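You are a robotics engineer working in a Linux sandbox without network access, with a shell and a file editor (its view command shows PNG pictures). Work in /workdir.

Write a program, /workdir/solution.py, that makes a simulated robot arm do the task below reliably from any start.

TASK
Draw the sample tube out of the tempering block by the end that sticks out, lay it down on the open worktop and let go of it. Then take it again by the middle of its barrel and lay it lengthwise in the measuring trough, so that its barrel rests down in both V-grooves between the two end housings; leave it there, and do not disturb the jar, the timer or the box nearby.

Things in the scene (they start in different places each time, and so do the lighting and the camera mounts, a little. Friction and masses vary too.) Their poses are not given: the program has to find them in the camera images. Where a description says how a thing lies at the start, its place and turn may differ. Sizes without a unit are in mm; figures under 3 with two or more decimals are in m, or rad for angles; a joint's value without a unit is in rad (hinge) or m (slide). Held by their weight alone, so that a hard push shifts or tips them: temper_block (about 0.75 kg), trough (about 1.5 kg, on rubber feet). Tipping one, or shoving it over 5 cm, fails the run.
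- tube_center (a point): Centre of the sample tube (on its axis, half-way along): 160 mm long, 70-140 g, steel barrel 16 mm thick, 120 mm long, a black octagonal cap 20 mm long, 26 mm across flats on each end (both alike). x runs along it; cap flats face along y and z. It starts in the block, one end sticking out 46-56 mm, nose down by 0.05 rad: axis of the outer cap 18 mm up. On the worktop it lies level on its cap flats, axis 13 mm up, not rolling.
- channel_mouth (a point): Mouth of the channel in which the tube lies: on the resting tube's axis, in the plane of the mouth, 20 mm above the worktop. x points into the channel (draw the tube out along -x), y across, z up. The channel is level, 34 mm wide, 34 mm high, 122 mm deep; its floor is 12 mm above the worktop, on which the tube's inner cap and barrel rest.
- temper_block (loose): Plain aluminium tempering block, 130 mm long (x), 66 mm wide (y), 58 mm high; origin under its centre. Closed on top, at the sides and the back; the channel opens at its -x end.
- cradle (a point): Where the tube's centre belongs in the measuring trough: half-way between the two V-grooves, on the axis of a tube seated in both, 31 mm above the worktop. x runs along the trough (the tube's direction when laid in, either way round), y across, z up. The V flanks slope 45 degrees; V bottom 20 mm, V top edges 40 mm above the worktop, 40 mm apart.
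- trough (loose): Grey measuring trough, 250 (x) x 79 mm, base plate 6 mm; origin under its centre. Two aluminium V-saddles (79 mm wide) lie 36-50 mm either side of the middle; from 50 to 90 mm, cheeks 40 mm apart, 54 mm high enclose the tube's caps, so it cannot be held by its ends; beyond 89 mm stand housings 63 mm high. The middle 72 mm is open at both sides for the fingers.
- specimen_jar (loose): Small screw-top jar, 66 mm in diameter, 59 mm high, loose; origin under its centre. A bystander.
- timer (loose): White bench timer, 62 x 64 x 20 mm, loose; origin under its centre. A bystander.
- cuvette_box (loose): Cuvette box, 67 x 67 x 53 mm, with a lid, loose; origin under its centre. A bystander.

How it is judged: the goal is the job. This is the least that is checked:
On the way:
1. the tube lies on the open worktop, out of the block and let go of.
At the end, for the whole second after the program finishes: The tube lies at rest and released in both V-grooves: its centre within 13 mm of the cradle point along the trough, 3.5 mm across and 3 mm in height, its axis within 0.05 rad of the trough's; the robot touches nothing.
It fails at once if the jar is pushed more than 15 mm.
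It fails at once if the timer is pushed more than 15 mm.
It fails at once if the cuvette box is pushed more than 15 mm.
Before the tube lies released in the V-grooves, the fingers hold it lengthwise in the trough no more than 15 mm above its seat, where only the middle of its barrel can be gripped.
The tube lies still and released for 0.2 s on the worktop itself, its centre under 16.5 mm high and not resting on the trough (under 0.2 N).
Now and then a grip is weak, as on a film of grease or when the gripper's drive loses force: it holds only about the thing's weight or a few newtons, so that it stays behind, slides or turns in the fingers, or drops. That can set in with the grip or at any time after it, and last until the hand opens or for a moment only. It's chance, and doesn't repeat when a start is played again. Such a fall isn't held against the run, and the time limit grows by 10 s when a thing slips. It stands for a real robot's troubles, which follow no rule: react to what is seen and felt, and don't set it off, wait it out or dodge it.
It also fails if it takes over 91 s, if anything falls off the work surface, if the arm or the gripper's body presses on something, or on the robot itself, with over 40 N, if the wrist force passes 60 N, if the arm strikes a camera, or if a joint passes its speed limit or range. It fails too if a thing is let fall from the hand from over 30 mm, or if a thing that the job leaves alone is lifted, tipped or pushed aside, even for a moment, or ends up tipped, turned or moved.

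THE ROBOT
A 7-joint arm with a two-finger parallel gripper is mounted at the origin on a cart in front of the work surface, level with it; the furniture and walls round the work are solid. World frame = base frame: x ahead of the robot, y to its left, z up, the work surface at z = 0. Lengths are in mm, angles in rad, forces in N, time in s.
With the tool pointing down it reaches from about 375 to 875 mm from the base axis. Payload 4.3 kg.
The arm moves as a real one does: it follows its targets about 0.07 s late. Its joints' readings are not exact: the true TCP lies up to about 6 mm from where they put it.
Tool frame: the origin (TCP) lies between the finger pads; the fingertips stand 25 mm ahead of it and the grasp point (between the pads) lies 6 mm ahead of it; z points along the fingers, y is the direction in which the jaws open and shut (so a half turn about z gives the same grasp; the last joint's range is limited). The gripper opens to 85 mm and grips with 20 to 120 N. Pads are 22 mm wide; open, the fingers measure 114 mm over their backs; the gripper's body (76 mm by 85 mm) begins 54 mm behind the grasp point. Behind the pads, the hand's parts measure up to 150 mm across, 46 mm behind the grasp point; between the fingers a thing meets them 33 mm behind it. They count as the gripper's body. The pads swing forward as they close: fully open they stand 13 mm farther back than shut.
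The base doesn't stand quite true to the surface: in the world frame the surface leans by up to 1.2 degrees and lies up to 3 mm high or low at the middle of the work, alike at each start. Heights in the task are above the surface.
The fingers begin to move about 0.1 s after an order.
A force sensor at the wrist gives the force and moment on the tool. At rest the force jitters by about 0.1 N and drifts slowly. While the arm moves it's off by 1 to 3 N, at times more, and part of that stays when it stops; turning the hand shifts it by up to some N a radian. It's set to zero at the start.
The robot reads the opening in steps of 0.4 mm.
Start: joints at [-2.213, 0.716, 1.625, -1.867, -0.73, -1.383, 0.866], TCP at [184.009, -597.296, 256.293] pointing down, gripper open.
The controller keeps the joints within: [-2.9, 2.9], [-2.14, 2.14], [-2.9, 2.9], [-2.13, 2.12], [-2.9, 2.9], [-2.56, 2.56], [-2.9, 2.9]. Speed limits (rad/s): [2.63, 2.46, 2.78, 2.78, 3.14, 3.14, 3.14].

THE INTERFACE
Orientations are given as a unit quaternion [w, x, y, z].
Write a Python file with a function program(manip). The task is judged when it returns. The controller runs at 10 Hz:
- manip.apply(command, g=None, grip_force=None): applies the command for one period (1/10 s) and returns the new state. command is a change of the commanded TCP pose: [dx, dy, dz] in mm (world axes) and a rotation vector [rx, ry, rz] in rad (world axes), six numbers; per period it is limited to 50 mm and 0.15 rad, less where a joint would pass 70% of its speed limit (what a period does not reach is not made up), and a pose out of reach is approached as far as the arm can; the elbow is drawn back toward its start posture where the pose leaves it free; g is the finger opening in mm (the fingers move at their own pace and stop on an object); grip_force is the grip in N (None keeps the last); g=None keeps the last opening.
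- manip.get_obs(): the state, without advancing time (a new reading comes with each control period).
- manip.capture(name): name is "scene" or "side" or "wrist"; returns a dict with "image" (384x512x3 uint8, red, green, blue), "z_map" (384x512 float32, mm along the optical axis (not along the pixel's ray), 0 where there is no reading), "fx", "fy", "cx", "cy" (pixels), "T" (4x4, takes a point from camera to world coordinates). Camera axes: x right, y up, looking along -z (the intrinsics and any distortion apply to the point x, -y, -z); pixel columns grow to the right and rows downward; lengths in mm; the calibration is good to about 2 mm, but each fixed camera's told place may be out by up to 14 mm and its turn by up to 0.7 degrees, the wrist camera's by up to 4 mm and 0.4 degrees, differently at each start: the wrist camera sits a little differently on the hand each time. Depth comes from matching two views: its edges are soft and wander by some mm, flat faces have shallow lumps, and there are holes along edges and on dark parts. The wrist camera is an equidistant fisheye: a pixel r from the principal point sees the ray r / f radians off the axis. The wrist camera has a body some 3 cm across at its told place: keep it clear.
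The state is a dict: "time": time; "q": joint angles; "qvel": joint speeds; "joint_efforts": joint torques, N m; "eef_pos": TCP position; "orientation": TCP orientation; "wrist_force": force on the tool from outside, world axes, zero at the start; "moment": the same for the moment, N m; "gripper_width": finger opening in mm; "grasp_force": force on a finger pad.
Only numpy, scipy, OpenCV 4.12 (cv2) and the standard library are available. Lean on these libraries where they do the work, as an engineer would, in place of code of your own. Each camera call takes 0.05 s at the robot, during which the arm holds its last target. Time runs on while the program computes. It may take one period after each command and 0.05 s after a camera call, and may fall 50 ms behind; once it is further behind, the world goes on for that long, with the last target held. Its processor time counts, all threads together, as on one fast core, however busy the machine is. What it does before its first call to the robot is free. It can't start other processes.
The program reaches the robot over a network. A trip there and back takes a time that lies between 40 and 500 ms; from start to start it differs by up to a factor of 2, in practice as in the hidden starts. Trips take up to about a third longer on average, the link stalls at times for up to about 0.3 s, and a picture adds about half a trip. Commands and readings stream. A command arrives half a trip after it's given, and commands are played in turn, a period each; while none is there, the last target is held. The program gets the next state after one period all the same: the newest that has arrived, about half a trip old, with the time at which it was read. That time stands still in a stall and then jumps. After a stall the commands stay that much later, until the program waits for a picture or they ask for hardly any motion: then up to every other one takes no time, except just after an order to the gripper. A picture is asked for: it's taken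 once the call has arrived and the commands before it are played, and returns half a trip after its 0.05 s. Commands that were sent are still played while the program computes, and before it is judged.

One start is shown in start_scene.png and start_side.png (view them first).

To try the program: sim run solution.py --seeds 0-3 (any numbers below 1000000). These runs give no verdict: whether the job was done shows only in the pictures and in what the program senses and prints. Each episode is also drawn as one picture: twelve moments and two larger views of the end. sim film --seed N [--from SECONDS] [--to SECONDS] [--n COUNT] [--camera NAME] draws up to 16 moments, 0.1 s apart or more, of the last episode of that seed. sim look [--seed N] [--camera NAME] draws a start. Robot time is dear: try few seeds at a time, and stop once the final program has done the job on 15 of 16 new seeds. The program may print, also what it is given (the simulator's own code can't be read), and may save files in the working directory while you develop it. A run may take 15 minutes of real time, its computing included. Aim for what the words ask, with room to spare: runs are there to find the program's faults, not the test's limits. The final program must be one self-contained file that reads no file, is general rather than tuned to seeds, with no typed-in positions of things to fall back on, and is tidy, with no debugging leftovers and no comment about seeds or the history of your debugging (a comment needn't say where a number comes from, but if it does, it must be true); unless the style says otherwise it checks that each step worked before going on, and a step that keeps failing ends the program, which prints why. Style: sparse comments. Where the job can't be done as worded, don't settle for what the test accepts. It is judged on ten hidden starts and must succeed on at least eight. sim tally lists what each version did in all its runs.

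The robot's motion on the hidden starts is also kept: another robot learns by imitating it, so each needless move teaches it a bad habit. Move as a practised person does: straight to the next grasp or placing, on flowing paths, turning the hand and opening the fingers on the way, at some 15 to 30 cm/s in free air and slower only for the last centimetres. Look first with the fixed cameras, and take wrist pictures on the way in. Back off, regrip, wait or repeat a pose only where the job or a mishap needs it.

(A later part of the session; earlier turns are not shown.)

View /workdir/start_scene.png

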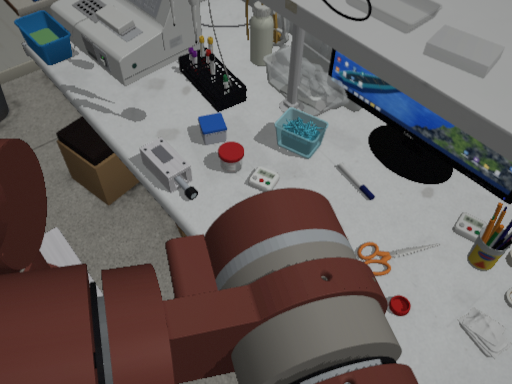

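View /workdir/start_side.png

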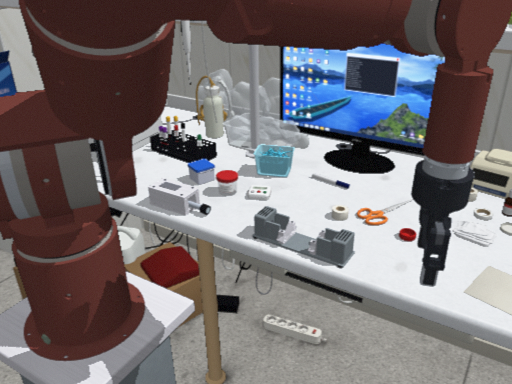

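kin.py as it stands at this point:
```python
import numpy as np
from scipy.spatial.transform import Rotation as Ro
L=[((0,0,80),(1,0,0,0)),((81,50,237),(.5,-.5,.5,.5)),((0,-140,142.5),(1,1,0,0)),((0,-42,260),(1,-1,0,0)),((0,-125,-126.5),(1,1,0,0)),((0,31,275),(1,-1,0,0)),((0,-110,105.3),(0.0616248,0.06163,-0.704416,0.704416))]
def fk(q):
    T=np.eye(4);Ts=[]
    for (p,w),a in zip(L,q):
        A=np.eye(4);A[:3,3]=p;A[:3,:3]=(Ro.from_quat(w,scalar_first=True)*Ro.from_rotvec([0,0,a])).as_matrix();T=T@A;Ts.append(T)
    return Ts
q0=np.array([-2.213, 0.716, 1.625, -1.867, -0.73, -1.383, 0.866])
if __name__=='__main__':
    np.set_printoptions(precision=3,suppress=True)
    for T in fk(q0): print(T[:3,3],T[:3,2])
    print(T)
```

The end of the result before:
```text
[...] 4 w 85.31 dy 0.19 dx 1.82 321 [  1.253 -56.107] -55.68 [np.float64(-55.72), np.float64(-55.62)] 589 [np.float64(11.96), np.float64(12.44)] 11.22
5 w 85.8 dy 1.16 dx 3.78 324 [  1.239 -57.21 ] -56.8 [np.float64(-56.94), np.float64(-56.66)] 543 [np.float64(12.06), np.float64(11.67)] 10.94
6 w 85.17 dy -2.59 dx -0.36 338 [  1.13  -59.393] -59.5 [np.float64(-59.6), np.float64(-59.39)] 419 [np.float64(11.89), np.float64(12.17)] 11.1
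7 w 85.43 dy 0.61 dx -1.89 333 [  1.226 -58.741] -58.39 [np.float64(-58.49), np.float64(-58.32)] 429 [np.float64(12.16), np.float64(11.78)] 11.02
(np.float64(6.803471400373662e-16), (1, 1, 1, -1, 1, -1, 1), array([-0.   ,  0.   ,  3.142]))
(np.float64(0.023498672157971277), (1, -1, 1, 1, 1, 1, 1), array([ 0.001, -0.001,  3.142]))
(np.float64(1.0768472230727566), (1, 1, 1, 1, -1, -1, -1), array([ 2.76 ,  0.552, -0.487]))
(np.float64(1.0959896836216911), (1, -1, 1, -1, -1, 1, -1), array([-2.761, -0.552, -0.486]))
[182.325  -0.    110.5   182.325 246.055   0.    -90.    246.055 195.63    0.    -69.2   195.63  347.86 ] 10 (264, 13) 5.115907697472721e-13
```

```bash
cd /workdir; cat > kin.py <<'E'
import numpy as np
from scipy.spatial.transform import Rotation as Ro
from scipy.optimize import least_squares
np.set_printoptions(precision=2,suppress=True,linewidth=200)
S=(1,1,1,-1,1,-1,1);OFF={0:(0,110.5,364.65),2:(0,-90,492.11),4:(0,-69.2,391.26),5:(0,0,347.86)}
def fk(q):
    r=Ro.identity();t=np.zeros(3)
    for i in range(7):
        r=r*Ro.from_rotvec(q[i]*S[i]*np.array([0,0,1] if i%2==0 else [0,1,0]));t=t+r.apply(OFF.get(i,(0,0,0)))
    return t,r*Ro.from_rotvec([0,0,np.pi])
lo=np.array([-2.9,-2.14,-2.9,-2.13,-2.9,-2.56,-2.9]);hi=-lo;hi[3]=2.12;lo[3]=-2.12
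print(fk([-2.213, 0.716, 1.625, -1.867, -0.73, -1.383, 0.866])[0])
for z in (20,100,170):
  for x in (470,440,420,400,380):
    for yaw in (-1.9,):
        Rt=Ro.from_rotvec([0,0,yaw])*Ro.from_rotvec([np.pi,0,0]);q0=np.array([-.05,.6,.3,-2.1,-.3,-.5,2.])
        def f(q):t,r=fk(q);return np.r_[t-[x,0,z],300*(r*Rt.inv()).as_rotvec(),.05*(q-q0)]
        s=least_squares(f,q0,bounds=(lo,hi));print(z,x,yaw,s.x,s.fun[:6])
E
python kin.py
```

```text
[ 184.52 -597.17  256.2 ]
20 470 -1.9 [ 0.01  0.69  0.12 -2.11 -0.22 -0.35  2.21] [ 0. -0.  0.  0.  0.  0.]
20 440 -1.9 [ 0.12  0.71 -0.02 -2.12  0.03 -0.32  1.98] [ 0. -0.  0.  0.  0. -0.]
20 420 -1.9 [ 0.19  0.72 -0.1  -2.12  0.23 -0.31  1.8 ] [ 0. -0.  0. -0.  0. -0.]
20 400 -1.9 [ 0.25  0.74 -0.19 -2.12  0.43 -0.32  1.6 ] [ 0.  0.  0. -0.  0. -0.]
20 380 -1.9 [ 0.32  0.77 -0.29 -2.12  0.64 -0.34  1.4 ] [ 0.  0.  0. -0.  0. -0.]
100 470 -1.9 [-0.05  0.51  0.2  -2.11 -0.19 -0.54  2.19] [ 0. -0. -0.  0.  0.  0.]
100 440 -1.9 [ 0.09  0.52  0.03 -2.12 -0.03 -0.5   2.04] [ 0. -0.  0.  0.  0.  0.]
100 420 -1.9 [ 0.19  0.53 -0.1  -2.12  0.11 -0.49  1.91] [ 0. -0.  0.  0.  0. -0.]
100 400 -1.9 [ 0.29  0.56 -0.23 -2.12  0.25 -0.49  1.77] [ 0. -0.  0.  0.  0. -0.]
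100 380 -1.9 [ 0.39  0.59 -0.35 -2.12  0.41 -0.5   1.62] [ 0. -0.  0. -0.  0. -0.]
170 470 -1.9 [-0.09  0.38  0.25 -2.06 -0.14 -0.71  2.14] [ 0. -0. -0. -0. -0.  0.]
170 440 -1.9 [-0.04  0.35  0.19 -2.12 -0.1  -0.68  2.12] [ 0. -0. -0.  0.  0.  0.]
170 420 -1.9 [ 0.09  0.35  0.03 -2.12 -0.02 -0.67  2.03] [ 0. -0.  0.  0.  0.  0.]
170 400 -1.9 [ 0.22  0.37 -0.13 -2.12  0.07 -0.66  1.95] [ 0. -0.  0.  0.  0. -0.]
170 380 -1.9 [ 0.35  0.39 -0.28 -2.12  0.18 -0.65  1.86] [ 0. -0.  0.  0.  0. -0.]
```

```bash
cd /workdir; cat > solution.py <<'E'
"""Draw the sample tube out of its block, lay it down, regrip it and seat it in the trough.

Poses are 4x4 matrices in the world frame, lengths are in mm. The block's x axis points out of
its mouth; the tube's and the trough's x axes point toward the hand's camera side.
"""
import itertools

import cv2
import numpy as np
from numpy.linalg import inv, norm
from scipy.optimize import least_squares
from scipy.spatial import cKDTree
from scipy.spatial.transform import Rotation

PERIOD = 0.1
BLEND = np.array([1, 3, 4, 4, 3, 1]) / 16
FAST, BRISK, DRAW, SLOW, CREEP = 270, 170, 110, 50, 18
TURN_RATE = 0.9
REACH = (385, 860)
LAST_JOINT_LIMIT = 2.75

TUBE_END, CAP_AT, CAP, BARREL = 80, 70, 26, 16
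MOUTH, DRAW_HEIGHT, REST_HEIGHT, SEAT_HEIGHT = 65, 28, 13, 31.3
CAP_DEPTH, BARREL_DEPTH = 14, 15.5  # tube axis ahead of the TCP
RELEASE_GAP = 1.2  # the arm is too stiff, and the link too slow, to press the tube down
CARRY_HEIGHT, SEARCH_HEIGHT = 120, 190
FIRM, LIGHT = 60, 20
BUMP_FORCE = 12
MAX_MISHAPS, TIME_LIMIT = 6, 85

CELL = 5.0
GRID_ORIGIN, GRID_SHAPE = np.array([150.0, -850.0]), (170, 340)
DOWN = np.diag([1.0, -1.0, -1.0, 1.0])


class Failure(Exception):
    """The job cannot go on."""


class Mishap(Exception):
    """A step did not work and may be tried again."""


class Bump(Mishap):
    """The hand or the tube met something."""


# Geometry

def pose(x=0.0, y=0.0, z=0.0, yaw=0.0, pitch=0.0):
    cy, sy, cp, sp = np.cos(yaw), np.sin(yaw), np.cos(pitch), np.sin(pitch)
    return np.array([[cy * cp, -sy, cy * sp, x], [sy * cp, cy, sy * sp, y],
                     [-sp, 0, cp, z], [0, 0, 0, 1]])


def to_world(frame, points):
    return points @ frame[:3, :3].T + frame[:3, 3]


def to_local(frame, points):
    return (points - frame[:3, 3]) @ frame[:3, :3]


def yaw_of(frame):
    return np.arctan2(frame[1, 0], frame[0, 0])


def pitch_of(frame):
    return -np.arcsin(np.clip(frame[2, 0], -1, 1))


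def wrap(angle):
    return (angle + np.pi) % (2 * np.pi) - np.pi


def raised(frame, dz):
    return pose(z=dz) @ frame


def along_tube(xs):
    return np.outer(xs, [1.0, 0, 0])


def box_distance(p, low, high):
    q = np.maximum(np.subtract(low, p), p - high)
    return norm(np.maximum(q, 0), axis=-1) + np.minimum(q.max(axis=-1), 0)


def block_distance(p):
    return np.maximum(box_distance(p, (-MOUTH, -33, -50), (MOUTH, 33, 58)),
                      -box_distance(p, (-57, -17, 12), (200, 17, 46)))


def trough_distance(p):
    p = np.concatenate([np.abs(p[..., :2]), p[..., 2:]], axis=-1)
    groove = (p[..., 2] - 20 - p[..., 1]) / np.sqrt(2)
    saddle = np.maximum(box_distance(p, (36, -39.5, -50), (50, 39.5, 40)), groove)
    return np.minimum.reduce([saddle, box_distance(p, (-125, -35, -50), (125, 35, 6)),
                              box_distance(p, (50, 20, -50), (90, 26, 54)),
                              box_distance(p, (89, -29.5, -50), (122, 29.5, 63))])


def tube_distance(p):
    q = np.stack([np.abs(p[..., 0]), np.hypot(p[..., 1], p[..., 2])], axis=-1)
    return np.minimum(box_distance(q, (-70, -8), (70, 8)),
                      box_distance(q, (60, -13.3), (TUBE_END, 13.3)))


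def hand_outline(opening):
    """Points on the fingers and the underside of the hand, in the tool frame."""
    half = opening / 2
    sections = [(24.5, 11, 0, 7), (15, 11, 0, 8), (5, 11, 0, 13), (-10, 13, 0, 15),
                (-25, 14, 0, 24), (-40, 20, -half, 38), (-48, 42, -half, 42)]
    return np.array([(x, side * (half + y), z) for z, wide, inner, outer in sections
                     for x in np.linspace(-wide, wide, 5) for y in np.linspace(inner, outer, 4)
                     for side in (-1, 1)])


# Perception

def cells(points):
    return np.floor((points[..., :2] - GRID_ORIGIN) / CELL).astype(int)


def raster(points):
    ij = cells(points)
    ij = ij[((ij >= 0) & (ij < GRID_SHAPE)).all(axis=1)]
    grid = np.zeros(GRID_SHAPE, np.uint8)
    grid[ij[:, 0], ij[:, 1]] = 1
    return grid


def thinned(points, count):
    return points[::len(points) // count + 1]


def unproject(shot, fisheye):
    """Camera-frame points of the pixels with a reading, their colours, and which are off edges."""
    depth = shot["z_map"]
    rows, cols = np.nonzero(depth > 0)
    x, y = (cols - shot["cx"]) / shot["fx"], (rows - shot["cy"]) / shot["fy"]
    if fisheye:
        angle = np.maximum(np.hypot(x, y), 1e-9)
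        stretch = np.tan(angle) / angle
        x, y = x * stretch, y * stretch
    z = depth[rows, cols]
    step = cv2.dilate(depth, None) - cv2.erode(np.where(depth > 0, depth, np.float32(1e6)), None)
    return (np.column_stack([x * z, -y * z, -z]), shot["image"][rows, cols],
            step[rows, cols] < 0.025 * z)


def mount_error(shot, mount, opening):
    """Shift of the wrist camera's readings in the tool frame, from how it sees the open fingers."""
    points = to_world(mount, unproject(shot, True)[0])
    x, y, z = points[points[:, 2] < 30].T

    def middle(values):
        if len(values) < 30:
            raise Failure("the wrist camera does not see the fingers")
        return np.median(values)

    at_pads = (z > -18) & (z < 2)
    dy = np.mean([middle(y[at_pads & (np.abs(x) < 6) & (np.abs(side * y - opening / 2) < 7)])
                  for side in (-1, 1)])
    out = np.abs(y - dy) - opening / 2
    dx = middle(x[at_pads & (out > 2) & (out < 5.5) & (np.abs(x - 11) < 7)]) - 11
    above_link = z - (1.09 * out - 51.6)  # the inner links' slanting faces
    on_link = (x - dx > -8) & (x - dx < 10) & (out > -14) & (out < 1)
    dz = 0.0
    for window in (8, 4, 3):
        dz = middle(above_link[on_link & (np.abs(above_link - dz) < window)])
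    return np.array([dx, dy, dz])


class View:
    """A depth picture as world points, with the worktop's plane fitted to it."""

    def __init__(self, shot, camera, hand=None):
        points, colours, smooth = unproject(shot, hand is not None)
        points = to_world(camera, points)
        self.eye = camera[:3, 3]
        if hand is None:
            radius = norm(points[:, :2], axis=1)
            keep = near = (radius > REACH[0] - 60) & (radius < REACH[1] + 90)
        else:
            p = to_local(hand, points)
            keep = (p[:, 2] > 30) | ((np.abs(p[:, 0]) > 25) & (p[:, 2] > -35))
            near = keep & (norm(points[:, :2] - self.eye[:2], axis=1) < 230)
        self.plane = self.fit_plane(points[near & (np.abs(points[:, 2]) < 35)])
        self.points, self.smooth = points[keep], smooth[keep]
        self.heights = self.height(self.points)
        red, green, blue = colours[keep].T.astype(np.float32)
        bright = np.maximum(np.maximum(red, green), blue)
        self.grey = bright - np.minimum(np.minimum(red, green), blue) < 0.25 * bright + 10

    @staticmethod
    def fit_plane(points):
        if len(points) < 500:
            raise Failure("the worktop is not in view")
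        points = thinned(points, 5000)
        design = np.column_stack([points[:, :2], np.ones(len(points))])
        plane = np.array([0, 0, np.median(points[:, 2])])
        for tolerance in (15, 10, 6, 4, 3, 2.5, 2.5):
            inliers = np.abs(design @ plane - points[:, 2]) < tolerance
            plane = np.linalg.lstsq(design[inliers], points[inliers, 2], rcond=None)[0]
        return plane

    def height(self, points):
        return points[..., 2] - points[..., :2] @ self.plane[:2] - self.plane[2]

    def standing(self, xy, yaw):
        """The level frame on the worktop at xy."""
        up = np.array([-self.plane[0], -self.plane[1], 1])
        up /= norm(up)
        side = np.cross(up, [np.cos(yaw), np.sin(yaw), 0])
        side /= norm(side)
        frame = np.eye(4)
        frame[:3] = np.column_stack([np.cross(side, up), side, up,
                                     [*xy, np.dot(xy, self.plane[:2]) + self.plane[2]]])
        return frame

    def under(self, frame):
        return self.standing(frame[:2, 3], yaw_of(frame))

    def band(self, low, high):
        return (self.heights > low) & (self.heights < high)

    def layers(self):
        """Top-down maps of tall grey things, low things, and places with nothing sought."""
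        tall = self.band(45, 72) & self.grey
        other = self.band(-6, 6) | self.band(80, 150) | (self.band(14, 150) & ~self.grey)
        return np.dstack([raster(self.points[mask & self.smooth])
                          for mask in (tall, self.band(14, 40), other)]).astype(np.float32)


def block_template(x, y):
    body = (np.abs(x) < MOUTH) & (y < 33)
    ring = (np.abs(x) < 90) & (y < 55) & ~((np.abs(x) < 72) & (y < 40))
    tube = (x > 75) & (x < 115) & (y < 13)
    front = (x > 72) & (x < 135) & (y < 45) & ~((x < 125) & (y < 20))
    return [1.0 * body - ring, 2.0 * tube - front, 0.5 * front - 2.0 * body - tube]


def half_trough_template(x, y):
    body = (x > 45) & (x < 122) & (y < 33)
    ring = (x > 0) & (x < 150) & (y < 62) & ~((x > 32) & (x < 130) & (y < 44))
    saddle = (x > 32) & (x < 90) & (y < 40)
    gap = (x > 0) & (x < 30) & (y < 40)
    return [1.0 * body - ring, 0.5 * saddle - 0.5 * ring, 0.5 * gap - 2.0 * body]


def detect(view, template, two_halves=False):
    """Score and pose of the best top-down match of a template."""
    layers, size, turns = view.layers(), 30, 36
    u, v = np.mgrid[-size:size + 1, -size:size + 1] * CELL
    yaws = np.arange(turns) * 2 * np.pi / turns
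    scores = []
    for c, s in zip(np.cos(yaws), np.sin(yaws)):
        weights = np.dstack(template(u * c + v * s, np.abs(v * c - u * s))).astype(np.float32)
        scores.append(cv2.matchTemplate(layers, weights, cv2.TM_CCORR))
    scores = np.array(scores)
    if two_halves:
        scores = np.minimum(scores[:turns // 2], scores[turns // 2:])
    k, i, j = np.unravel_index(scores.argmax(), scores.shape)
    return scores[k, i, j], view.standing(GRID_ORIGIN + (np.array([i, j]) + size + 0.5) * CELL, yaws[k])


def fit_body(view, distance, guess, scale, spread=0, ignore=None):
    """Fit a thing standing on the worktop; returns its pose and the share of points it explains."""
    guess = view.under(guess)
    points = view.points[view.band(10, 70) & view.grey]
    p = thinned(to_local(guess, points[norm(points - guess[:3, 3], axis=1) < 170]), 12000)
    if ignore is not None:
        p = p[tube_distance(to_local(inv(guess) @ ignore, p)) > 6]
    p = p[distance(p) < spread + 15]
    if len(p) < 100:
        return guess, 0.0

    def misfit(x, sample):
        return distance(to_local(pose(x[0], x[1], 0, x[2]), sample))

    few, offsets = thinned(p, 300), np.arange(-spread, spread + 1, 8)
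    x = min(itertools.product(offsets, offsets, [0.0]),
            key=lambda start: np.minimum(np.abs(misfit(start, few)), 8).sum())
    for f_scale, count in ((3 * scale, 600), (scale, 3000)):
        sample = thinned(p[misfit(x, p) < 10], count)
        x = least_squares(misfit, x, args=(sample,), loss="cauchy", f_scale=f_scale,
                          x_scale=(1, 1, 0.01), ftol=1e-4, max_nfev=20).x
    return guess @ pose(x[0], x[1], 0, x[2]), np.mean(np.abs(misfit(x, sample)) < 2.5 * scale)


def loose_points(view, block, trough):
    """Points above the worktop that belong to neither the block nor the trough."""
    points = view.points[view.band(11, 220) & view.smooth]
    points = points[norm(points[:, :2] - view.eye[:2], axis=1) < 380]
    points = points[np.unique(np.floor(points / 1.5) @ [1, 2e3, 4e6], return_index=True)[1]]
    for frame, distance in ((block, block_distance), (trough, trough_distance)):
        points = points[distance(to_local(frame, points)) > 3]
    return points


def fit_tube(points, guess, slide=30):
    """Fit the tube near a guess; returns its pose and support, which is 0 if it is not there."""
    p = to_local(guess, points)
    p = thinned(p[(np.hypot(p[:, 1], p[:, 2]) < 28) & (np.abs(p[:, 0]) < TUBE_END + slide + 10)], 1500)
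    if len(p) < 60:
        return guess, 0

    def misfit(x):
        return tube_distance(to_local(pose(*x), p))

    x = min(([s, 0.0, 0, 0, 0] for s in np.arange(-slide, slide + 1, 5)),
            key=lambda start: np.minimum(np.abs(misfit(start)), 5).sum())
    for f_scale in (2.5, 0.7):
        x = least_squares(misfit, x, loss="cauchy", f_scale=f_scale,
                          x_scale=(1, 1, 1, 0.01, 0.01), ftol=1e-4, max_nfev=20).x
    tube = guess @ pose(*x)
    p = to_local(tube, points)
    gaps = tube_distance(p)
    along = np.abs(p[np.abs(gaps) < 1.5, 0])
    found = (np.sum(along > 60) > 30 and np.sum(along < 57) > 30
             and len(along) > 0.75 * np.sum(gaps < 7))
    return tube, len(along) if found else 0


def search_tube(view, points):
    """Look for the tube anywhere among the points, trying slender lines of them first."""
    p = points[np.unique(np.floor(points / 4) @ [1, 2e3, 4e6], return_index=True)[1]]
    if len(p) < 20:
        return None
    rng, tree, lines = np.random.default_rng(0), cKDTree(p), []
    for a in p[rng.integers(len(p), size=500)]:
        near = p[tree.query_ball_point(a, 150)] - a
        ends = near[(norm(near, axis=1) > 20) & (norm(near, axis=1) < 70)]
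        if len(ends):
            axis = ends[rng.integers(len(ends))]
            axis = axis / norm(axis)
            along = near @ axis
            off = norm(near - np.outer(along, axis), axis=1)
            core = off < 12
            around = (off > 18) & (off < 30) & (along > along[core].min()) & (along < along[core].max())
            lines.append((core.sum() - 1.5 * around.sum(), a + near[core]))
    best, most, tried = None, 0, []
    for _, members in sorted(lines, key=lambda line: -line[0]):
        centre = members.mean(axis=0)
        if len(members) < 12 or any(norm(centre - other) < 15 for other in tried):
            continue
        tried.append(centre)
        axis = np.linalg.svd(members - centre, full_matrices=False)[2][0]
        guess = pose(*(centre - [0, 0, 7]), np.arctan2(axis[1], axis[0]), -np.arcsin(axis[2]))
        tube, support = fit_tube(points, guess, slide=70)
        if support > most and view.height(to_world(tube, along_tube([-CAP_AT, CAP_AT]))).min() > 9:
            best, most = tube, support
        if len(tried) == 8:
            break
    return best


class Room:
    """Distances on the worktop to the nearest thing, and to the end of the known surface."""

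    def __init__(self, view, tube, block, trough, seen_from_afar):
        things = view.points[view.band(9, 100) & view.smooth]
        things = things[tube_distance(to_local(tube, things)) > 8]
        centres = (np.stack(np.indices(GRID_SHAPE), axis=-1) + 0.5) * CELL + GRID_ORIGIN
        low = np.dstack([centres, np.zeros(GRID_SHAPE)])
        solid = (raster(things) > 0) | (block_distance(to_local(block, low)) < 0)
        solid |= trough_distance(to_local(trough, low)) < 4
        below = view.heights < -10
        rise = view.height(view.eye)
        through = view.eye + (view.points[below] - view.eye) * (rise / (rise - view.heights[below]))[:, None]
        known = raster(np.vstack([view.points[view.band(-4, 100)], seen_from_afar]))
        known = cv2.morphologyEx(known, cv2.MORPH_CLOSE, np.ones((5, 5), np.uint8)) > 0
        self.maps = [CELL * cv2.distanceTransform(free.astype(np.uint8), cv2.DIST_L2, 5)
                     for free in (~solid, (known | solid) & (raster(through) == 0))]

    def at(self, points):
        ij = np.clip(cells(points), 0, np.array(GRID_SHAPE) - 1)
        return [distances[ij[..., 0], ij[..., 1]] for distances in self.maps]

    def spot_near(self, drawn):
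        """The nearest place to a drawn tube's with room for the tube and both grips."""
        axis = along_tube(np.linspace(-CAP_AT, CAP_AT, 9))
        fingers = np.array([(x, y, 0.0) for x in (0, CAP_AT) for y in (-30, 30)])
        shifts = np.array(list(itertools.product(range(-20, 41, 10), range(-100, 101, 10),
                                                 np.linspace(-0.6, 0.6, 13))))

        def placed(points, share=1.0):
            dx, dy, turn = (share * shifts).T[..., None]
            x = dx + np.cos(turn) * points[:, 0] - np.sin(turn) * points[:, 1]
            y = dy + np.sin(turn) * points[:, 0] + np.cos(turn) * points[:, 1]
            return to_world(drawn, np.stack([x, y, 0 * x], axis=-1))

        def lack(distances, wanted):
            return np.maximum(wanted - distances.min(axis=1), 0)

        things, edge = self.at(placed(axis))
        cost = 20 * (lack(things, 30) + lack(edge, 45) + lack(self.at(placed(fingers))[0], 25)
                     + lack(norm(placed(axis[4:])[..., :2], axis=-1), REACH[0] + 15))
        for share in (0.25, 0.5, 0.75):
            cost += 60 * lack(self.at(placed(axis, share))[0], 21)
        cost += norm(shifts[:, :2], axis=1) + 120 * np.abs(shifts[:, 2])
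        dx, dy, turn = shifts[cost.argmin()]
        return drawn @ pose(dx, dy, 0, turn)


# Robot

class Arm:
    def __init__(self, manip):
        self.manip = manip
        shot = manip.capture("wrist")
        self.state = manip.get_obs()
        self.target = self.measured()
        told = inv(self.target) @ shot["T"]
        self.camera_to_hand = inv(told)
        self.mount = pose(*-mount_error(shot, told, self.state["gripper_width"])) @ told
        self.held_width = None

    def measured(self):
        frame = pose(*self.state["eef_pos"])
        frame[:3, :3] = Rotation.from_quat(np.roll(self.state["orientation"], -1)).as_matrix()
        return frame

    def look(self):
        shot = self.manip.capture("wrist")
        self.state = self.manip.get_obs()
        hand = shot["T"] @ self.camera_to_hand
        if norm(hand[:3, 3] - self.target[:3, 3]) > 6:
            self.target = self.measured()
        return View(shot, hand @ self.mount, hand), hand

    def step(self, target=None, opening=None, force=None):
        target = self.target if target is None else target
        turn = Rotation.from_matrix(target[:3, :3] @ self.target[:3, :3].T).as_rotvec()
        self.state = self.manip.apply(np.r_[target[:3, 3] - self.target[:3, 3], turn],
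                                      g=opening, grip_force=force)
        self.target = target

    def path(self, legs):
        """Poses, one a period, along straight (pose, speed) legs with the corners blended."""
        start = self.target
        knots = np.array([np.zeros(6)] + [
            np.r_[goal[:3, 3] - start[:3, 3],
                  Rotation.from_matrix(goal[:3, :3] @ start[:3, :3].T).as_rotvec()]
            for goal, _ in legs])
        spans = [max(norm(d[:3]) / speed, norm(d[3:]) / TURN_RATE, 1e-3)
                 for d, (_, speed) in zip(np.diff(knots, axis=0), legs)]
        times = np.r_[0, np.cumsum(spans)]
        ticks = np.linspace(0, times[-1], int(np.ceil(times[-1] / PERIOD)) + 1)
        for offset in np.transpose([np.cumsum(np.convolve(np.diff(np.interp(ticks, times, k)), BLEND))
                                    for k in knots.T]):
            frame = pose(*(start[:3, 3] + offset[:3]))
            frame[:3, :3] = Rotation.from_rotvec(offset[3:]).as_matrix() @ start[:3, :3]
            yield frame

    def move(self, *legs, opening=None, ease_grip=False, guarded=True):
        """Follow the legs, stopping if the tube is lost or the hand meets something."""
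        frames, calm = list(self.path(legs)), self.state["wrist_force"]
        for i, frame in enumerate(frames):
            self.step(frame, opening, LIGHT if ease_grip and i >= len(frames) - 12 else None)
            self.check_grip()
            if guarded and norm(self.state["wrist_force"] - calm) > BUMP_FORCE:
                self.back_off()
                raise Bump("the hand met something")

    def back_off(self):
        """Take the load off by returning to where the contact was felt."""
        force = self.state["wrist_force"]
        self.step(pose(*(force / norm(force))) @ self.measured())

    def check_grip(self):
        if self.held_width and self.state["gripper_width"] < self.held_width - 2:
            self.held_width = None
            raise Mishap("the tube slipped out of the fingers")

    def grip(self, width):
        for _ in range(25):
            before = self.state
            self.step(opening=0, force=FIRM)
            now = self.state["gripper_width"]
            if now < BARREL - 2.5:
                break
            if (self.state["time"] > before["time"] and abs(now - before["gripper_width"]) < 0.6
                    and now < width + 4 and (self.state["grasp_force"] > 1 or now < width + 1)):
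                self.held_width = min(now, width)
                return
        raise Mishap("the fingers did not close on the tube")

    def release(self, opening):
        self.held_width = None
        for _ in range(25):
            self.step(opening=opening)
            if self.state["gripper_width"] > opening - 12:
                return
        raise Failure("the fingers do not open")

    def facing(self, frame):
        """The frame or its half turn, whichever the last joint reaches with less turning."""
        def cost(option):
            turn = wrap(yaw_of(option) - yaw_of(self.target))
            return abs(turn) + 10 * (abs(self.state["q"][6] - turn) > LAST_JOINT_LIMIT)
        return min(frame, frame @ pose(yaw=np.pi), key=cost)


class Job:
    def __init__(self, manip):
        self.survey([manip.capture(name) for name in ("scene", "side")])
        self.arm = Arm(manip)
        self.view = self.tube = self.spot = self.in_hand = self.loose = None
        self.has_rested = self.was_seated = False

    def survey(self, shots):
        views = [View(shot, shot["T"]) for shot in shots]
        found = []
        for name, template, distance, least in (("block", block_template, block_distance, 120),
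                                                ("trough", half_trough_template, trough_distance, 40)):
            score, guess, view = max(((*detect(v, template, name == "trough"), v) for v in views),
                                     key=lambda match: match[0])
            if score < least:
                raise Failure(f"the fixed cameras do not show the {name}")
            found.append((fit_body(view, distance, guess, 2.5, spread=8)[0], view))
        (self.block, _), (self.trough, self.far_view) = found

    def approach_block(self):
        """Swing round the base to above the cap and measure the block and the tube from there."""
        start, goal = self.arm.target, self.block @ pose(MOUTH + 40, 0, 135) @ DOWN
        legs = []
        for s in np.linspace(0, 1, 9)[1:-1]:
            x, y, z = (1 - s) * start[:3, 3] + s * goal[:3, 3]
            out = ((1 - s) * norm(start[:2, 3]) + s * norm(goal[:2, 3])) / np.hypot(x, y)
            yaw = yaw_of(start) + s * wrap(yaw_of(goal) - yaw_of(start))
            legs.append((pose(x * out, y * out, z, yaw) @ DOWN, FAST))
        self.arm.move(*legs, (goal, FAST))

        self.view = self.arm.look()[0]
        self.block, share = fit_body(self.view, block_distance, self.block, 0.8, spread=32)
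        if share < 0.6:
            raise Failure("the wrist camera does not find the block")
        # The block, seen by both, shows how far the fixed camera is out.
        afar, share = fit_body(self.far_view, block_distance, self.block, 2.5, spread=32)
        shift = (self.block - afar)[:3, 3] * (share > 0.6)
        self.trough = self.view.under(pose(*shift) @ self.trough)
        self.worktop = self.far_view.points[self.far_view.band(-6, 6)] + shift
        self.tube = self.block @ pose(MOUTH - 29, 0, 21.5, pitch=0.05)
        if not self.measure_tube():
            self.find_tube()

    def refit_trough(self, view, tube):
        trough, share = fit_body(view, trough_distance, self.trough, 0.8, spread=24, ignore=tube)
        if share > 0.6:
            self.trough = trough
        return share > 0.6

    def measure_tube(self):
        """Update the tube's pose from the last view, starting from where it should be."""
        self.loose = loose_points(self.view, self.block, self.trough)
        tube, support = fit_tube(self.loose, self.tube)
        tube = tube if support else search_tube(self.view, self.loose)
        if tube is not None:
            self.tube = tube
        return tube is not None

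    def find_tube(self):
        """Rise with open fingers and look for the tube round where it was last."""
        arm = self.arm
        here = self.view.under(arm.target)
        for dx in (0, 130, -170):
            legs = [(here @ pose(dx, 0, SEARCH_HEIGHT) @ DOWN, FAST)]
            if self.view.height(arm.target[:3, 3]) < 90:
                arm.release(max(arm.state["gripper_width"], BARREL + 20))
                legs.insert(0, (raised(arm.target, 70), BRISK))
            arm.move(*legs, opening=CAP + 18, guarded=False)
            self.view = arm.look()[0]
            if norm(self.trough[:2, 3] - self.view.eye[:2]) < 220:
                self.refit_trough(self.view, None)
            if self.measure_tube():
                return
        raise Failure("the tube is nowhere to be seen")

    def tube_in_block(self):
        ends = to_local(self.block, to_world(self.tube, along_tube([-TUBE_END, TUBE_END])))
        return any(abs(x) < MOUTH and abs(y) < 17 and z < 46 for x, y, z in ends)

    def tube_on_worktop(self):
        caps = self.view.height(to_world(self.tube, along_tube([-CAP_AT, CAP_AT])))
        return np.abs(caps - REST_HEIGHT).max() < 3

    def tube_seated(self):
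        tube = inv(self.trough @ pose(z=SEAT_HEIGHT)) @ self.tube
        return (np.abs(tube[:3, 3]) < (10, 2.5, 2)).all() and norm(tube[1:3, 0]) < 0.035

    def take(self, tube, hand, opening, width):
        arm = self.arm
        legs = [(hand @ pose(z=-25), BRISK), (hand @ pose(z=-5), SLOW * 1.5), (hand, CREEP * 1.5)]
        aside = norm(to_local(hand, arm.target[:3, 3])[:2])
        turn = abs(wrap(yaw_of(hand) - yaw_of(arm.target)))
        above = self.view.height(arm.target[:3, 3]) - self.view.height(hand[:3, 3])
        if aside + 80 * turn > 8:
            legs.insert(0, (hand @ pose(z=-np.clip(above, 45, 75)), BRISK))
        arm.move(*legs, opening=opening)
        arm.grip(width)
        self.in_hand = inv(hand) @ tube

    def holding_at(self, tube):
        return tube @ inv(self.in_hand)

    def set_down(self, goal, *legs):
        """Bring the tube to rest at goal with a light grip, which slips rather than presses."""
        hand = self.holding_at(raised(goal, RELEASE_GAP))
        try:
            self.arm.move(*legs, (raised(hand, 4), SLOW), (hand, CREEP), ease_grip=True)
        except Bump:
            if self.arm.target[2, 3] - hand[2, 3] > 14:
                raise
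        self.arm.release(self.arm.held_width + 18)
        self.tube = goal

    def look_at_middle(self, rise):
        """Lift the open fingers clear of the laid tube and look at it from over its middle."""
        over = self.tube @ pose(z=BARREL_DEPTH + rise) @ DOWN
        self.arm.move((raised(self.arm.target, rise - 8), BRISK), (over, BRISK), guarded=False)
        self.view = self.arm.look()[0]

    def draw_out(self):
        tube = inv(self.block) @ self.tube
        tube = tube if tube[0, 0] > 0 else tube @ pose(yaw=np.pi)
        x, y, z = to_world(tube, along_tube([CAP_AT]))[0]
        held = self.block @ pose(x, y, z, pitch=np.clip(pitch_of(tube), 0.03, 0.12)) @ pose(-CAP_AT)
        room = Room(self.view, self.tube, self.block, self.trough, self.worktop)
        clear = next((gap for gap in (24, 20, 16, 12) if room.at(
            to_world(self.block, along_tube([MOUTH + 2 * TUBE_END + gap])))[0][0] > 16), 8)
        drawn = self.block @ pose(MOUTH + TUBE_END + clear)
        self.spot = self.view.under(room.spot_near(drawn)) @ pose(z=REST_HEIGHT)

        depth = CAP_DEPTH + max(0, 15 - z)
        self.take(held, held @ pose(CAP_AT, 0, depth) @ DOWN, CAP + 18, CAP)
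        floating = self.block @ pose(min(x - CAP_AT + 15, MOUTH + TUBE_END), 0, DRAW_HEIGHT)
        legs = [(self.holding_at(floating), SLOW), (self.holding_at(drawn @ pose(z=DRAW_HEIGHT)), DRAW)]
        if norm(self.spot[:3] - (drawn @ pose(z=REST_HEIGHT))[:3]) > 0.05:
            legs.append((self.holding_at(raised(self.spot, 12)), DRAW))
        self.set_down(self.spot, *legs)

    def pick_up(self):
        """Grip the tube as near its middle as there is room for the fingers."""
        tube = inv(self.view.under(self.tube)) @ self.tube
        base = self.view.under(self.tube)
        facing = self.arm.facing(base)
        slope = pitch_of(tube) * np.sign(facing[:3, 0] @ base[:3, 0])
        tube = facing @ pose(z=tube[2, 3], pitch=slope)
        others = self.loose[tube_distance(to_local(tube, self.loose)) > 6]
        tree = cKDTree(np.vstack([others, self.view.eye + [0, 0, 1000]]))
        for along in (0, 8, -8, 16, -16, 28, -28, 42, -42, CAP_AT, -CAP_AT):
            width = CAP if abs(along) == CAP_AT else BARREL
            for depth, spare in itertools.product((BARREL_DEPTH, BARREL_DEPTH + 4), (22, 10)):
                hand = (tube @ pose(along, pitch=np.clip(slope, -0.35, 0.35) - slope)
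                        @ pose(z=depth) @ DOWN)
                outline = to_world(hand, hand_outline(width + spare))
                gap = min(self.view.height(outline).min(), tree.query(outline)[0].min() - 2,
                          block_distance(to_local(self.block, outline)).min(),
                          trough_distance(to_local(self.trough, outline)).min())
                if gap > 2.5 and REACH[0] - 10 < norm(hand[:2, 3]) < REACH[1]:
                    return self.take(tube, hand, width + spare, width)
        raise Failure("the tube lies where the fingers cannot get at it")

    def carry_to(self, place):
        """Legs that lift the tube clear of everything and bring it over a place on the worktop."""
        arm = self.arm
        lift = CARRY_HEIGHT - 12 - self.view.height(arm.target[:3, 3])
        legs = [(raised(arm.target, lift), BRISK)] if lift > 0 else []
        return legs + [(place @ pose(z=CARRY_HEIGHT) @ DOWN, FAST)]

    def lay_aside(self):
        place = self.arm.facing(self.spot @ pose(z=-REST_HEIGHT))
        held = DOWN @ self.in_hand
        # Level the tube only as far as the fingertips allow; the worktop does the rest.
        pivot = held[:3, 3] - held[:3, 0] * held[0, 3] / held[0, 0]
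        self.in_hand = DOWN @ pose(0, 0, max(pivot[2], -22)) @ pose((held[:3, 3] - pivot) @ held[:3, 0])
        goal = place @ pose(z=REST_HEIGHT)
        over = self.carry_to(self.view.under(self.holding_at(goal)))
        self.set_down(goal, *over, (self.holding_at(raised(goal, 30)), DRAW))

    def gripped_at_middle(self):
        held = DOWN @ self.in_hand
        return abs(held[0, 3]) < 18 and abs(pitch_of(held)) < 0.3

    def seat(self):
        """Carry the tube to the trough and lower it in; False if it sits badly in the fingers."""
        arm = self.arm
        self.trough = arm.facing(self.trough)
        arm.move(*self.carry_to(self.trough))
        view, hand = arm.look()
        arm.check_grip()
        points = loose_points(view, self.block, self.trough)
        points = points[np.abs(to_local(hand, points)[:, 1]) < 20]
        tube, support = fit_tube(points, hand @ self.in_hand)
        for pitch in (0.3, -0.3, 0.6, -0.6, 0.9, -0.9):
            if not support:
                tube, support = fit_tube(points, hand @ self.in_hand @ pose(pitch=pitch))
        if not support:
            return False
        self.in_hand = inv(hand) @ tube
        if not self.refit_trough(view, tube):
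            raise Mishap("the wrist camera does not find the trough")
        if not self.gripped_at_middle():
            return False
        self.view = view
        goal = self.trough @ pose(z=SEAT_HEIGHT)
        self.set_down(goal, (self.holding_at(raised(goal, 58)), DRAW),
                      (self.holding_at(raised(goal, 25)), DRAW))
        return True

    def next_step(self):
        """Do what the tube's present state calls for, and look at the result."""
        self.was_seated = False
        if not self.arm.held_width and self.tube_in_block():
            self.draw_out()
        else:
            if not self.arm.held_width:
                self.has_rested |= self.tube_on_worktop()
                self.pick_up()
            self.was_seated = self.has_rested and self.gripped_at_middle() and self.seat()
            if not self.was_seated:
                self.lay_aside()
        self.look_at_middle(60 if self.was_seated else 42)
        if not self.measure_tube():
            raise Mishap("the tube is not where it was laid")

    def recover(self):
        arm = self.arm
        if arm.held_width and self.view.height(arm.target[:3, 3]) > 50:
            return
        arm.held_width = None
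        self.find_tube()

    def run(self):
        self.approach_block()
        steps = mishaps = 0
        while not (self.was_seated and self.tube_seated()):
            steps += 1
            if steps > 2 + MAX_MISHAPS or self.arm.state["time"] > TIME_LIMIT + 10 * mishaps:
                raise Failure("the tube is still not seated after repeated tries")
            try:
                self.next_step()
            except Mishap as mishap:
                print(f"{self.arm.state['time']:.1f} s: {mishap}")
                mishaps += 1
                self.recover()


def program(manip):
    try:
        Job(manip).run()
        print("Done: the tube lies in both V-grooves.")
    except (Failure, Mishap) as reason:
        print(f"Stopped: {reason}.")
E
cat > off1.py <<'E'
import pickle,glob,time
from solution import *
cv2.setNumThreads(1)
np.set_printoptions(precision=2,suppress=True,linewidth=200)
def S(T):return np.r_[T[:3,3],yaw_of(T)*100,pitch_of(T)*100]
X=np.load('X.npy')
for f in sorted(glob.glob('data/s*')):
    d=pickle.load(open(f,'rb'));print(f,mount_error(d['wrist'],X,85.35))
    for n in('scene','side'):
        t=time.process_time();v=View(d[n],d[n]['T'])
        sb,b=detect(v,block_template);st,tr=detect(v,half_trough_template,True);t1=time.process_time()
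        b2,q=fit_body(v,block_distance,b,2.5,8);t2,q2=fit_body(v,trough_distance,tr,2.5,8)
        print(' ',n,sb,S(b),S(b2),round(q,2),'|',st,S(tr),S(t2),round(q2,2),round(t1-t,2),round(time.process_time()-t1,2))
for f in sorted(glob.glob('data/e_*')):
    log,pics=pickle.load(open(f,'rb'))
    j=Job.__new__(Job);j.survey(pics[:2]);W=pics[2:]
    m=pose(*-mount_error(W[0],X,85.35))@X
    V=[View(c,c['T']@inv(X)@m,c['T']@inv(X)) for c in W[1:5]]
    print(S(j.block),S(j.trough))
    for v in V[:2]:
        t=time.process_time();T,q=fit_body(v,trough_distance,j.trough,.8,32);print('trough',S(T),q,time.process_time()-t)
    for v in V[2:]:
        t=time.process_time();B,q=fit_body(v,block_distance,j.block,.8,32);print('block',S(B),q,time.process_time()-t)
        t=time.process_time();P=loose_points(v,B,T);t1=time.process_time();U,s=fit_tube(P,B@pose(36,0,21.5,pitch=.05));t2=time.process_time()
        print('tube',S(inv(B)@U),S(inv(B)@U@pose(70)),s,len(P),t1-t,t2-t1);U=search_tube(v,P);print('search',None if U is None else S(inv(B)@U),time.process_time()-t2)
    p=to_local(T,V[0].points);ax,ay,z=abs(p[:,0]),abs(p[:,1]),p[:,2]
    for nm,mk in (('saddle',(ax>39)&(ax<47)),('cheek',(ax>60)&(ax<80)),('housing',(ax>95)&(ax<115)),('plate',ax<25)):
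        print(nm,np.array([np.median(z[mk&(abs(ay-y)<1)]) if (mk&(abs(ay-y)<1)).any() else np.nan for y in range(0,44,2)]).round(1))
    print('x',np.array([np.median(z[(ay<20)&(abs(p[:,0]*np.sign(T[1,0])*-1-x)<1)]) for x in range(84,132,2)]).round(1))
E
OMP_NUM_THREADS=1 OPENBLAS_NUM_THREADS=1 python off1.py 2>&1 | grep -v -i -e warn -e 'ret =' -e 'return _m'
```

```text
data/s0_1035.pkl [-1.89  0.61  0.68]
  scene 411.5 [ 487.5   172.5     0.   -174.53    0.03] [ 483.99  172.11    0.05 -171.51    0.07] 0.96 | 50.5 [487.5   47.5   -0.33 174.53  -0.5 ] [463.11  59.14   0.03 143.3   -0.08] 0.83 1.06 0.18
  side 279.5 [ 497.5   172.5     6.43 -174.53   -0.26] [ 497.38  173.81    6.43 -175.87   -0.26] 0.94 | 106.0 [ 482.5  -292.5     7.28  139.63    0.26] [ 476.6  -295.65    7.32  136.26    0.27] 0.96 1.03 0.12
data/s1_1039.pkl [-0.45 -2.64 -0.71]
  scene 369.0 [ 477.5   237.5    -1.18 -139.63    0.  ] [ 473.04  238.72   -1.13 -140.26   -0.01] 0.95 | 45.5 [417.5  192.5   -0.48  17.45   1.04] [399.1  182.15  -0.28  25.13   1.03] 0.81 1.18 0.15
  side 222.5 [ 472.5   232.5   -14.43 -139.61   -0.98] [ 470.02  229.18  -14.36 -136.05   -0.92] 0.94 | 135.0 [ 472.5  -357.5    -7.12  157.1     1.24] [ 463.86 -361.15   -6.95  158.57    1.22] 0.97 1.25 0.13
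data/s2_1038.pkl [ 1.49  0.39 -1.71]
  scene 362.0 [ 462.5   162.5    -8.57 -157.06   -1.44] [ 462.58  163.11   -8.58 -153.22   -1.39] 0.97 | 41.0 [407.5  212.5   -8.61 279.24  -0.66] [386.03 202.95  -8.21 286.82  -0.79] 0.66 1.28 0.2
  side 243.5 [ 472.5   157.5   -13.12 -157.06   -2.09] [ 471.45  162.3   -13.21 -155.37   -2.08] 0.96 | 126.5 [ 522.5  -317.5    -3.59  157.1     2.09] [ 516.46 -320.73   -3.47  157.73    2.09] 0.96 1.21 0.12
data/s3_1036.pkl [-0.6   1.42 -1.23]
  scene 387.5 [ 482.5   152.5    12.65 -174.53   -0.28] [ 481.01  150.47   12.68 -177.14   -0.33] 0.95 | 47.5 [412.5  107.5   14.11  17.46   2.11] [394.31 115.6   14.51   1.18   2.15] 0.76 1.09 0.2
  side 281.0 [ 477.5   157.5   -15.51 -174.52   -0.75] [ 476.12  156.64  -15.48 -176.86   -0.79] 0.97 | 95.0 [ 467.5  -292.5   -13.48  122.19    1.06] [ 458.54 -293.35  -13.3   126.9     0.98] 0.96 1.06 0.1
data/s4_1067.pkl [1.77 0.19 3.25]
  scene 425.0 [ 447.5   122.5     1.95 -174.51   -1.29] [ 447.22  123.27    1.95 -172.96   -1.26] 0.97 | 45.0 [ 632.5  -662.5     5.39   69.83    2.23] [ 620.87 -635.54    5.38   33.68    2.31] 0.8 1.02 0.2
  side 283.0 [ 457.5   122.5   -10.45 -174.52   -0.66] [ 454.34  119.81  -10.38 -176.45   -0.69] 0.95 | 125.0 [ 492.5  -252.5    -9.85  157.09    0.33] [ 488.06 -253.28   -9.77  156.86    0.34] 0.97 0.96 0.09
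data/s5_1070.pkl [3.78 1.16 2.13]
  scene 386.0 [ 432.5   152.5    -2.69 -157.06   -1.32] [ 433.35  153.07   -2.72 -166.78   -1.49] 0.96 | 40.0 [ 642.5  -647.5     3.99   52.35    2.24] [ 630.34 -623.62    3.9    21.51    2.07] 0.82 0.99 0.14
  side 266.5 [ 427.5   157.5     5.47 -157.08   -0.32] [ 428.58  160.71    5.45 -166.42   -0.44] 0.96 | 102.0 [ 497.5  -312.5     6.14  139.63    0.53] [ 489.71 -313.96    6.24  141.78    0.5 ] 0.97 0.99 0.1
[ 473.04  238.72   -1.13 -140.26   -0.01] [ 464.88 -361.54   -6.7   159.44    1.22]
trough [ 464.9  -357.23    2.75  159.42    1.14] 0.9099756690997567 0.1325881690000017
trough [ 464.66 -357.19    2.69  159.33    1.13] 0.9306676449009538 0.12514698500000065
block [ 473.31  233.12   -1.57 -139.11   -0.67] 0.8756653992395437 0.07729107500000154
tube [37.79  0.07 21.62 -0.09  6.27] [107.66   0.    17.24  -0.09   6.27] 692 9895 0.021236040000001566 0.04899483099999813
search [ 37.85   0.03  21.71 314.15  -6.45] 1.2162607600000008
block [ 473.55  233.33   -1.53 -139.53   -0.64] 0.946949602122016 0.07196634199999963
tube [38.1  -0.39 21.14  0.39  5.45] [108.    -0.12  17.33   0.39   5.45] 882 9295 0.02168628999999811 0.05405235499999961
search [38.1  -0.39 21.14  0.39  5.45] 1.0995612180000016
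saddle [21.3 22.1 24.3 25.9 27.8 30.1 32.5 34.4 36.4 38.6 40.  40.6 40.9 40.8 40.5 38.2 29.  26.  23.7 21.7 15.5  3.8]
cheek [ 6.3  6.2  6.3  6.5  6.5  6.4  6.5  6.4  6.5  6.8 35.6 54.2 54.3 48.4 33.6 16.7  7.4  5.7  1.1  0.   0.   0. ]
housing [63.9 63.9 63.7 63.8 63.7 63.7 63.7 63.6 63.8 63.7 63.6 63.3 63.3 63.2 61.9 53.5 39.2  6.3  4.6  1.   0.2  0. ]
plate [6.6 6.4 6.4 6.4 6.5 6.4 6.5 6.5 6.5 6.5 6.6 6.7 6.5 6.7 6.5 6.6 6.4 5.9 1.4 0.1 0.2 0.2]
x [ 6.6  6.5 12.6 57.3 63.  63.9 64.3 63.7 63.4 63.8 63.8 63.4 63.6 64.2 63.6 63.7 64.1 63.9 63.  60.7 52.3 44.9 30.3 19. ]
[ 483.99  172.11    0.05 -171.51    0.07] [ 476.28 -296.02    7.51  135.97    0.3 ]
trough [ 467.42 -313.55    2.02  135.57    1.57] 0.9013972055888223 0.12901944699999746
trough [ 467.54 -313.18    2.3   135.8     1.55] 0.9337792642140468 0.1425854940000022
block [ 493.08  155.61   -1.5  -174.12   -1.12] 0.8741519674355496 0.0761912140000014
tube [35.72 -1.14 21.18  0.38  4.82] [105.64  -0.87  17.81   0.38   4.82] 644 6810 0.01585586699999908 0.04488952000000168
search [  35.72   -1.14   21.18 -313.78   -4.82] 0.9442916299999986
block [ 492.51  155.45   -1.39 -173.72   -1.14] 0.9126750184229919 0.0736899130000026
tube [35.43 -0.55 21.63 -0.11  5.73] [105.31  -0.63  17.62  -0.11   5.73] 862 6389 0.01658907699999901 0.054308814000002315
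search [ 35.43  -0.55  21.63 314.05  -5.73] 1.047060252999998
saddle [21.1 22.3 24.3 26.1 28.4 30.5 32.3 34.3 36.5 37.9 39.7 40.1 40.4 40.6 40.1 34.9 28.4 25.6 23.9 21.8 16.9  6. ]
cheek [ 6.1  6.   6.1  6.1  6.1  6.4  6.3  6.2  6.2  6.3 33.8 54.  54.1 47.3 25.4 10.4  6.6  5.1  0.8 -0.2 -0.3 -0.2]
housing [63.6 63.7 63.4 63.6 63.6 63.5 63.6 63.6 63.6 63.6 63.3 63.2 63.1 63.1 62.2 53.4 16.6  9.9  2.8 -0.  -0.  -0.3]
plate [ 6.   6.1  6.   6.1  6.1  6.1  6.   6.   6.1  5.9  6.1  6.1  6.1  6.   6.1  6.2  6.1  5.1  0.8 -0.1 -0.2 -0.4]
x [ 6.3  6.5  7.4 46.2 62.5 63.6 64.  63.5 63.2 63.8 63.9 63.3 63.3 63.8 63.6 63.3 63.7 64.  63.  61.6 53.2 48.5 39.7 31.8]
```

```bash
cd /workdir; python - <<'E'
s=open('solution.py').read()
s=s.replace("block_distance, 120)","block_distance, 150)").replace("trough_distance, 40)","trough_distance, 60)")
s=s.replace("""    saddle = np.maximum(box_distance(p, (36, -39.5, -50), (50, 39.5, 40)), groove)
    return np.minimum.reduce([saddle, box_distance(p, (-125, -35, -50), (125, 35, 6)),
""","""    saddle = np.maximum(box_distance(p, (36, -30, -50), (50, 30, 40)), groove)
    return np.minimum.reduce([saddle, box_distance(p, (36, 25, -50), (50, 39.5, 26)),
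                              box_distance(p, (-125, -35, -50), (125, 35, 6)),
""")
open('solution.py','w').write(s)
E
cat > devtail.py <<'E'

import os, pickle
np.set_printoptions(precision=1,suppress=True,linewidth=200)
def S(T):return np.r_[T[:3,3],yaw_of(T)*100,pitch_of(T)*100]
class Spy:
    def __init__(s,m):
        s.m=m;s.f=open(f'/workdir/runs/r_{os.getpid()}.pkl','wb',buffering=0);s.job=None
    def put(s,*a):s.f.write(pickle.dumps(a))
    def get_obs(s):return s.m.get_obs()
    def capture(s,n):
        c=s.m.capture(n);s.put('pic',n,c,s.m.get_obs());return c
    def apply(s,c,g=None,grip_force=None):
        o=s.m.apply(c,g=g,grip_force=grip_force);s.put('step',c,g,grip_force,o);return o
SPY=[None]
def note(*a):
    t=' '.join(str(x) for x in (round(SPY[0].m.get_obs()['time'],1),)+a);print(t);SPY[0].put('note',t)
def _wrap(cls,name,fn):
    old=getattr(cls,name)
    def new(self,*a,**k):
        r=old(self,*a,**k);fn(self,r);return r
    setattr(cls,name,new)
_wrap(Job,'approach_block',lambda j,r:note('block',S(j.block),'trough',S(j.trough),'mount',j.arm.mount[:3,3]))
_wrap(Job,'measure_tube',lambda j,r:note('tube',r,'lvl',S(inv(j.view.under(j.tube))@j.tube)[[2,4]],'blk',S(inv(j.block)@j.tube),'trough',S(inv(j.trough)@j.tube),'spot',None if j.spot is None else S(inv(j.spot)@j.tube)))
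_wrap(Job,'refit_trough',lambda j,r:note('refit',r,S(j.trough),'inhand',None if j.in_hand is None else S(DOWN@j.in_hand)))
_wrap(Job,'draw_out',lambda j,r:note('spot',S(inv(j.block)@j.spot),S(j.spot)))
_wrap(Arm,'grip',lambda a,r:note('grip',round(a.state['gripper_width'],1),round(a.state['grasp_force'],1),'err',S(inv(a.target@DOWN)@a.measured()@DOWN),a.state['wrist_force']))
_prog=program
def program(m):
    SPY[0]=Spy(m);print(os.getpid());_prog(SPY[0])
E
mkdir -p runs; cat solution.py devtail.py > dev.py; sim run dev.py --seeds 0-1
```

```text
seed 0: ran (56.08 s, 0.96 s of it while the program computed)
  peaks (forces smoothed over 0.04 s; joint_speed as a share of its limit): {'wrist_N': 35.63, 'joint_speed': 0.4}
  printed:
    1496
    6.1 tube True lvl [21.3  5.3] blk [33.2 -1.2 21.3 -0.6  5.3] trough [ 401.9  114.2   21.3 -303.7    5.3] spot None
    6.1 block [ 488.4  149.2    0.4 -176.2   -1.1] trough [ 470.7 -300.8    5.3  127.     1.1] mount [  77.4    2.3 -116.5]
    8.3 grip 24.4 61.9 err [-0.5  1.5  0.7 -0.   0.1] [ 0.9 -0.2  4.1]
    11.3 spot [169.   0.  13.  -0.  -0.] [ 456.4  -16.6   15.3 -176.2   -1.1]
    13.1 tube True lvl [12.8 -0.2] blk [171.    0.6  12.6   1.5  -0.2] trough [ 265.1   97.2   12.6 -301.7   -0.2] spot [ 2.   0.6 -0.4  1.5 -0.2]
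    15.0 grip 13.5 59.2 err [-0.   0.7  0.4 -0.  -0. ] [-0.3  7.1 31.7]
    15.7 s: the hand met something
    18.2 refit True [ 469.9 -301.2    6.  -185.6   -1.1] inhand [  0.   -0.  -15.5   0.   -0. ]
    18.3 tube True lvl [12.9 -0. ] blk [169.5   5.3  13.4   2.1  -0.1] trough [-269.2  -87.6   12.9   11.6   -0. ] spot [ 0.5  5.3  0.4  2.1 -0.1]
    20.9 grip 13.5 59.6 err [ 0.1 -0.1  0.3 -0.1  0. ] [ 1.   4.5 28.9]
    21.6 s: the hand met something
    24.1 refit True [ 468.2 -300.7    5.9 -187.4   -1.1] inhand [ -0.    0.  -15.5  -0.   -0. ]
    24.1 tube True lvl [12.9  0. ] blk [166.6  10.1  13.4   0.7  -0. ] trough [-271.   -86.4   12.9   11.9    0. ] spot [-2.4 10.1  0.4  0.7 -0. ]
    26.8 grip 13.5 59.3 err [-1.5  0.9 -0.2 -0.1  0.1] [-0.7  6.4 30.8]
    27.7 s: the hand met something
    30.5 refit True [ 468.5 -301.     6.1 -187.1   -1.1] inhand [ -0.    0.  -15.5   0.   -0. ]
    30.5 tube True lvl [12.9 -0.1] blk [178.3 -10.6  13.4   3.5  -0.2] trough [-257.5 -105.3   12.9   14.5   -0.1] spot [  9.3 -10.6   0.4   3.5  -0.2]
    33.4 grip 13.5 59.6 err [ 1.6  0.5  0.7 -0.3 -0.2] [ 0.3  0.8 36. ]
    34.0 s: the hand met something
    36.8 refit True [ 469.7 -301.3    6.1 -185.7   -1.1] inhand [ -0.    0.  -15.5  -0.    0. ]
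    36.8 tube True lvl [12.8  0. ] blk [181.8 -17.3  13.4   4.7  -0.1] trough [-254.8 -109.2   12.8   14.2    0. ] spot [ 12.8 -17.3   0.4   4.7  -0.1]
    39.4 grip 13.5 59.8 err [-0.2  1.3  0.9 -0.  -0. ] [-1.5  2.3 31.8]
    40.0 s: the hand met something
    42.5 refit True [ 469.4 -301.1    6.1 -185.8   -1.1] inhand [  0.    0.  -15.5  -0.   -0. ]
    42.6 tube True lvl [12.9 -0.2] blk [181.8 -20.2  13.6   4.6  -0.2] trough [-254.3 -112.    12.9   14.2   -0.2] spot [ 12.8 -20.2   0.6   4.6  -0.2]
    45.2 grip 13.5 59.6 err [ 0.3  1.   0.5 -0.1 -0. ] [-1.   2.1 34.1]
    45.9 s: the hand met something
    48.6 refit True [ 468.8 -300.8    6.2 -186.6   -1.1] inhand [ -0.    0.  -15.5   0.   -0. ]
    48.6 tube True lvl [12.8 -0.2] blk [182.2 -23.6  13.6   4.1  -0.2] trough [-252.6 -116.7   12.8   14.6   -0.2] spot [ 13.2 -23.6   0.6   4.1  -0.2]
    51.2 grip 13.5 59.8 err [-1.1  1.4  1.   0.2  0.1] [-0.4  2.4 35.6]
    51.9 s: the hand met something
    54.6 refit True [ 468.7 -300.8    6.2 -186.7   -1.1] inhand [  0.    0.  -15.5   0.    0. ]
    54.6 tube True lvl [12.9 -0.2] blk [179.2 -27.9  13.7   2.6  -0.2] trough [-255.  -121.5   12.9   13.1   -0.2] spot [ 10.2 -27.9   0.7   2.6  -0.2]
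    Stopped: the tube is still not seated after repeated tries.
seed 1: stopped at 20.80 s: the force at the wrist passed 60 N (20.8 s, 0.55 s of it while the program computed)
  peaks (forces smoothed over 0.04 s; joint_speed as a share of its limit): {'wrist_N': 78.39, 'joint_speed': 0.33}
  printed:
    1497
    6.0 tube True lvl [21.2  5.4] blk [38.3  0.4 21.2 -0.3  5.4] trough [ 552.6  -21.4   21.2 -298.2    5.4] spot None
    6.0 block [ 473.1  233.3   -1.6 -139.4   -0.6] trough [ 467.  -357.     2.9  158.5    0.7] mount [  77.1    6.4 -117.2]
    8.2 grip 24.4 63.0 err [ 0.2  0.3  0.3  0.  -0. ] [1.  0.9 3.8]
    11.1 spot [169.   0.  13.   0.   0.] [ 502.8   67.1   12.5 -139.4   -0.6]
    12.8 tube True lvl [13.  -0.1] blk [169.    0.4  13.1   0.9  -0.2] trough [ 423.5  -42.4   13.1 -297.1   -0.2] spot [-0.   0.4  0.1  0.9 -0.2]
    14.6 grip 13.9 59.0 err [ 0.2 -0.4  0.2  0.  -0. ] [-4.1  2.4 32.5]
    14.8 s: the hand met something
    17.1 tube True lvl [12.9 -0.1] blk [169.6   0.5  13.1   1.1  -0.2] trough [-423.    42.5   13.1   17.3   -0.2] spot [ 0.6  0.5  0.1  1.1 -0.2]
    19.7 grip 13.5 59.1 err [ 0.  -0.   0.4  0.  -0. ] [-1.4  2.3 24.6]
    20.3 s: the hand met something
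seed 0 drawn, picture: /workdir/pics/film_12_0.png
seed 1 drawn, picture: /workdir/pics/film_12_1.png
2 run
```

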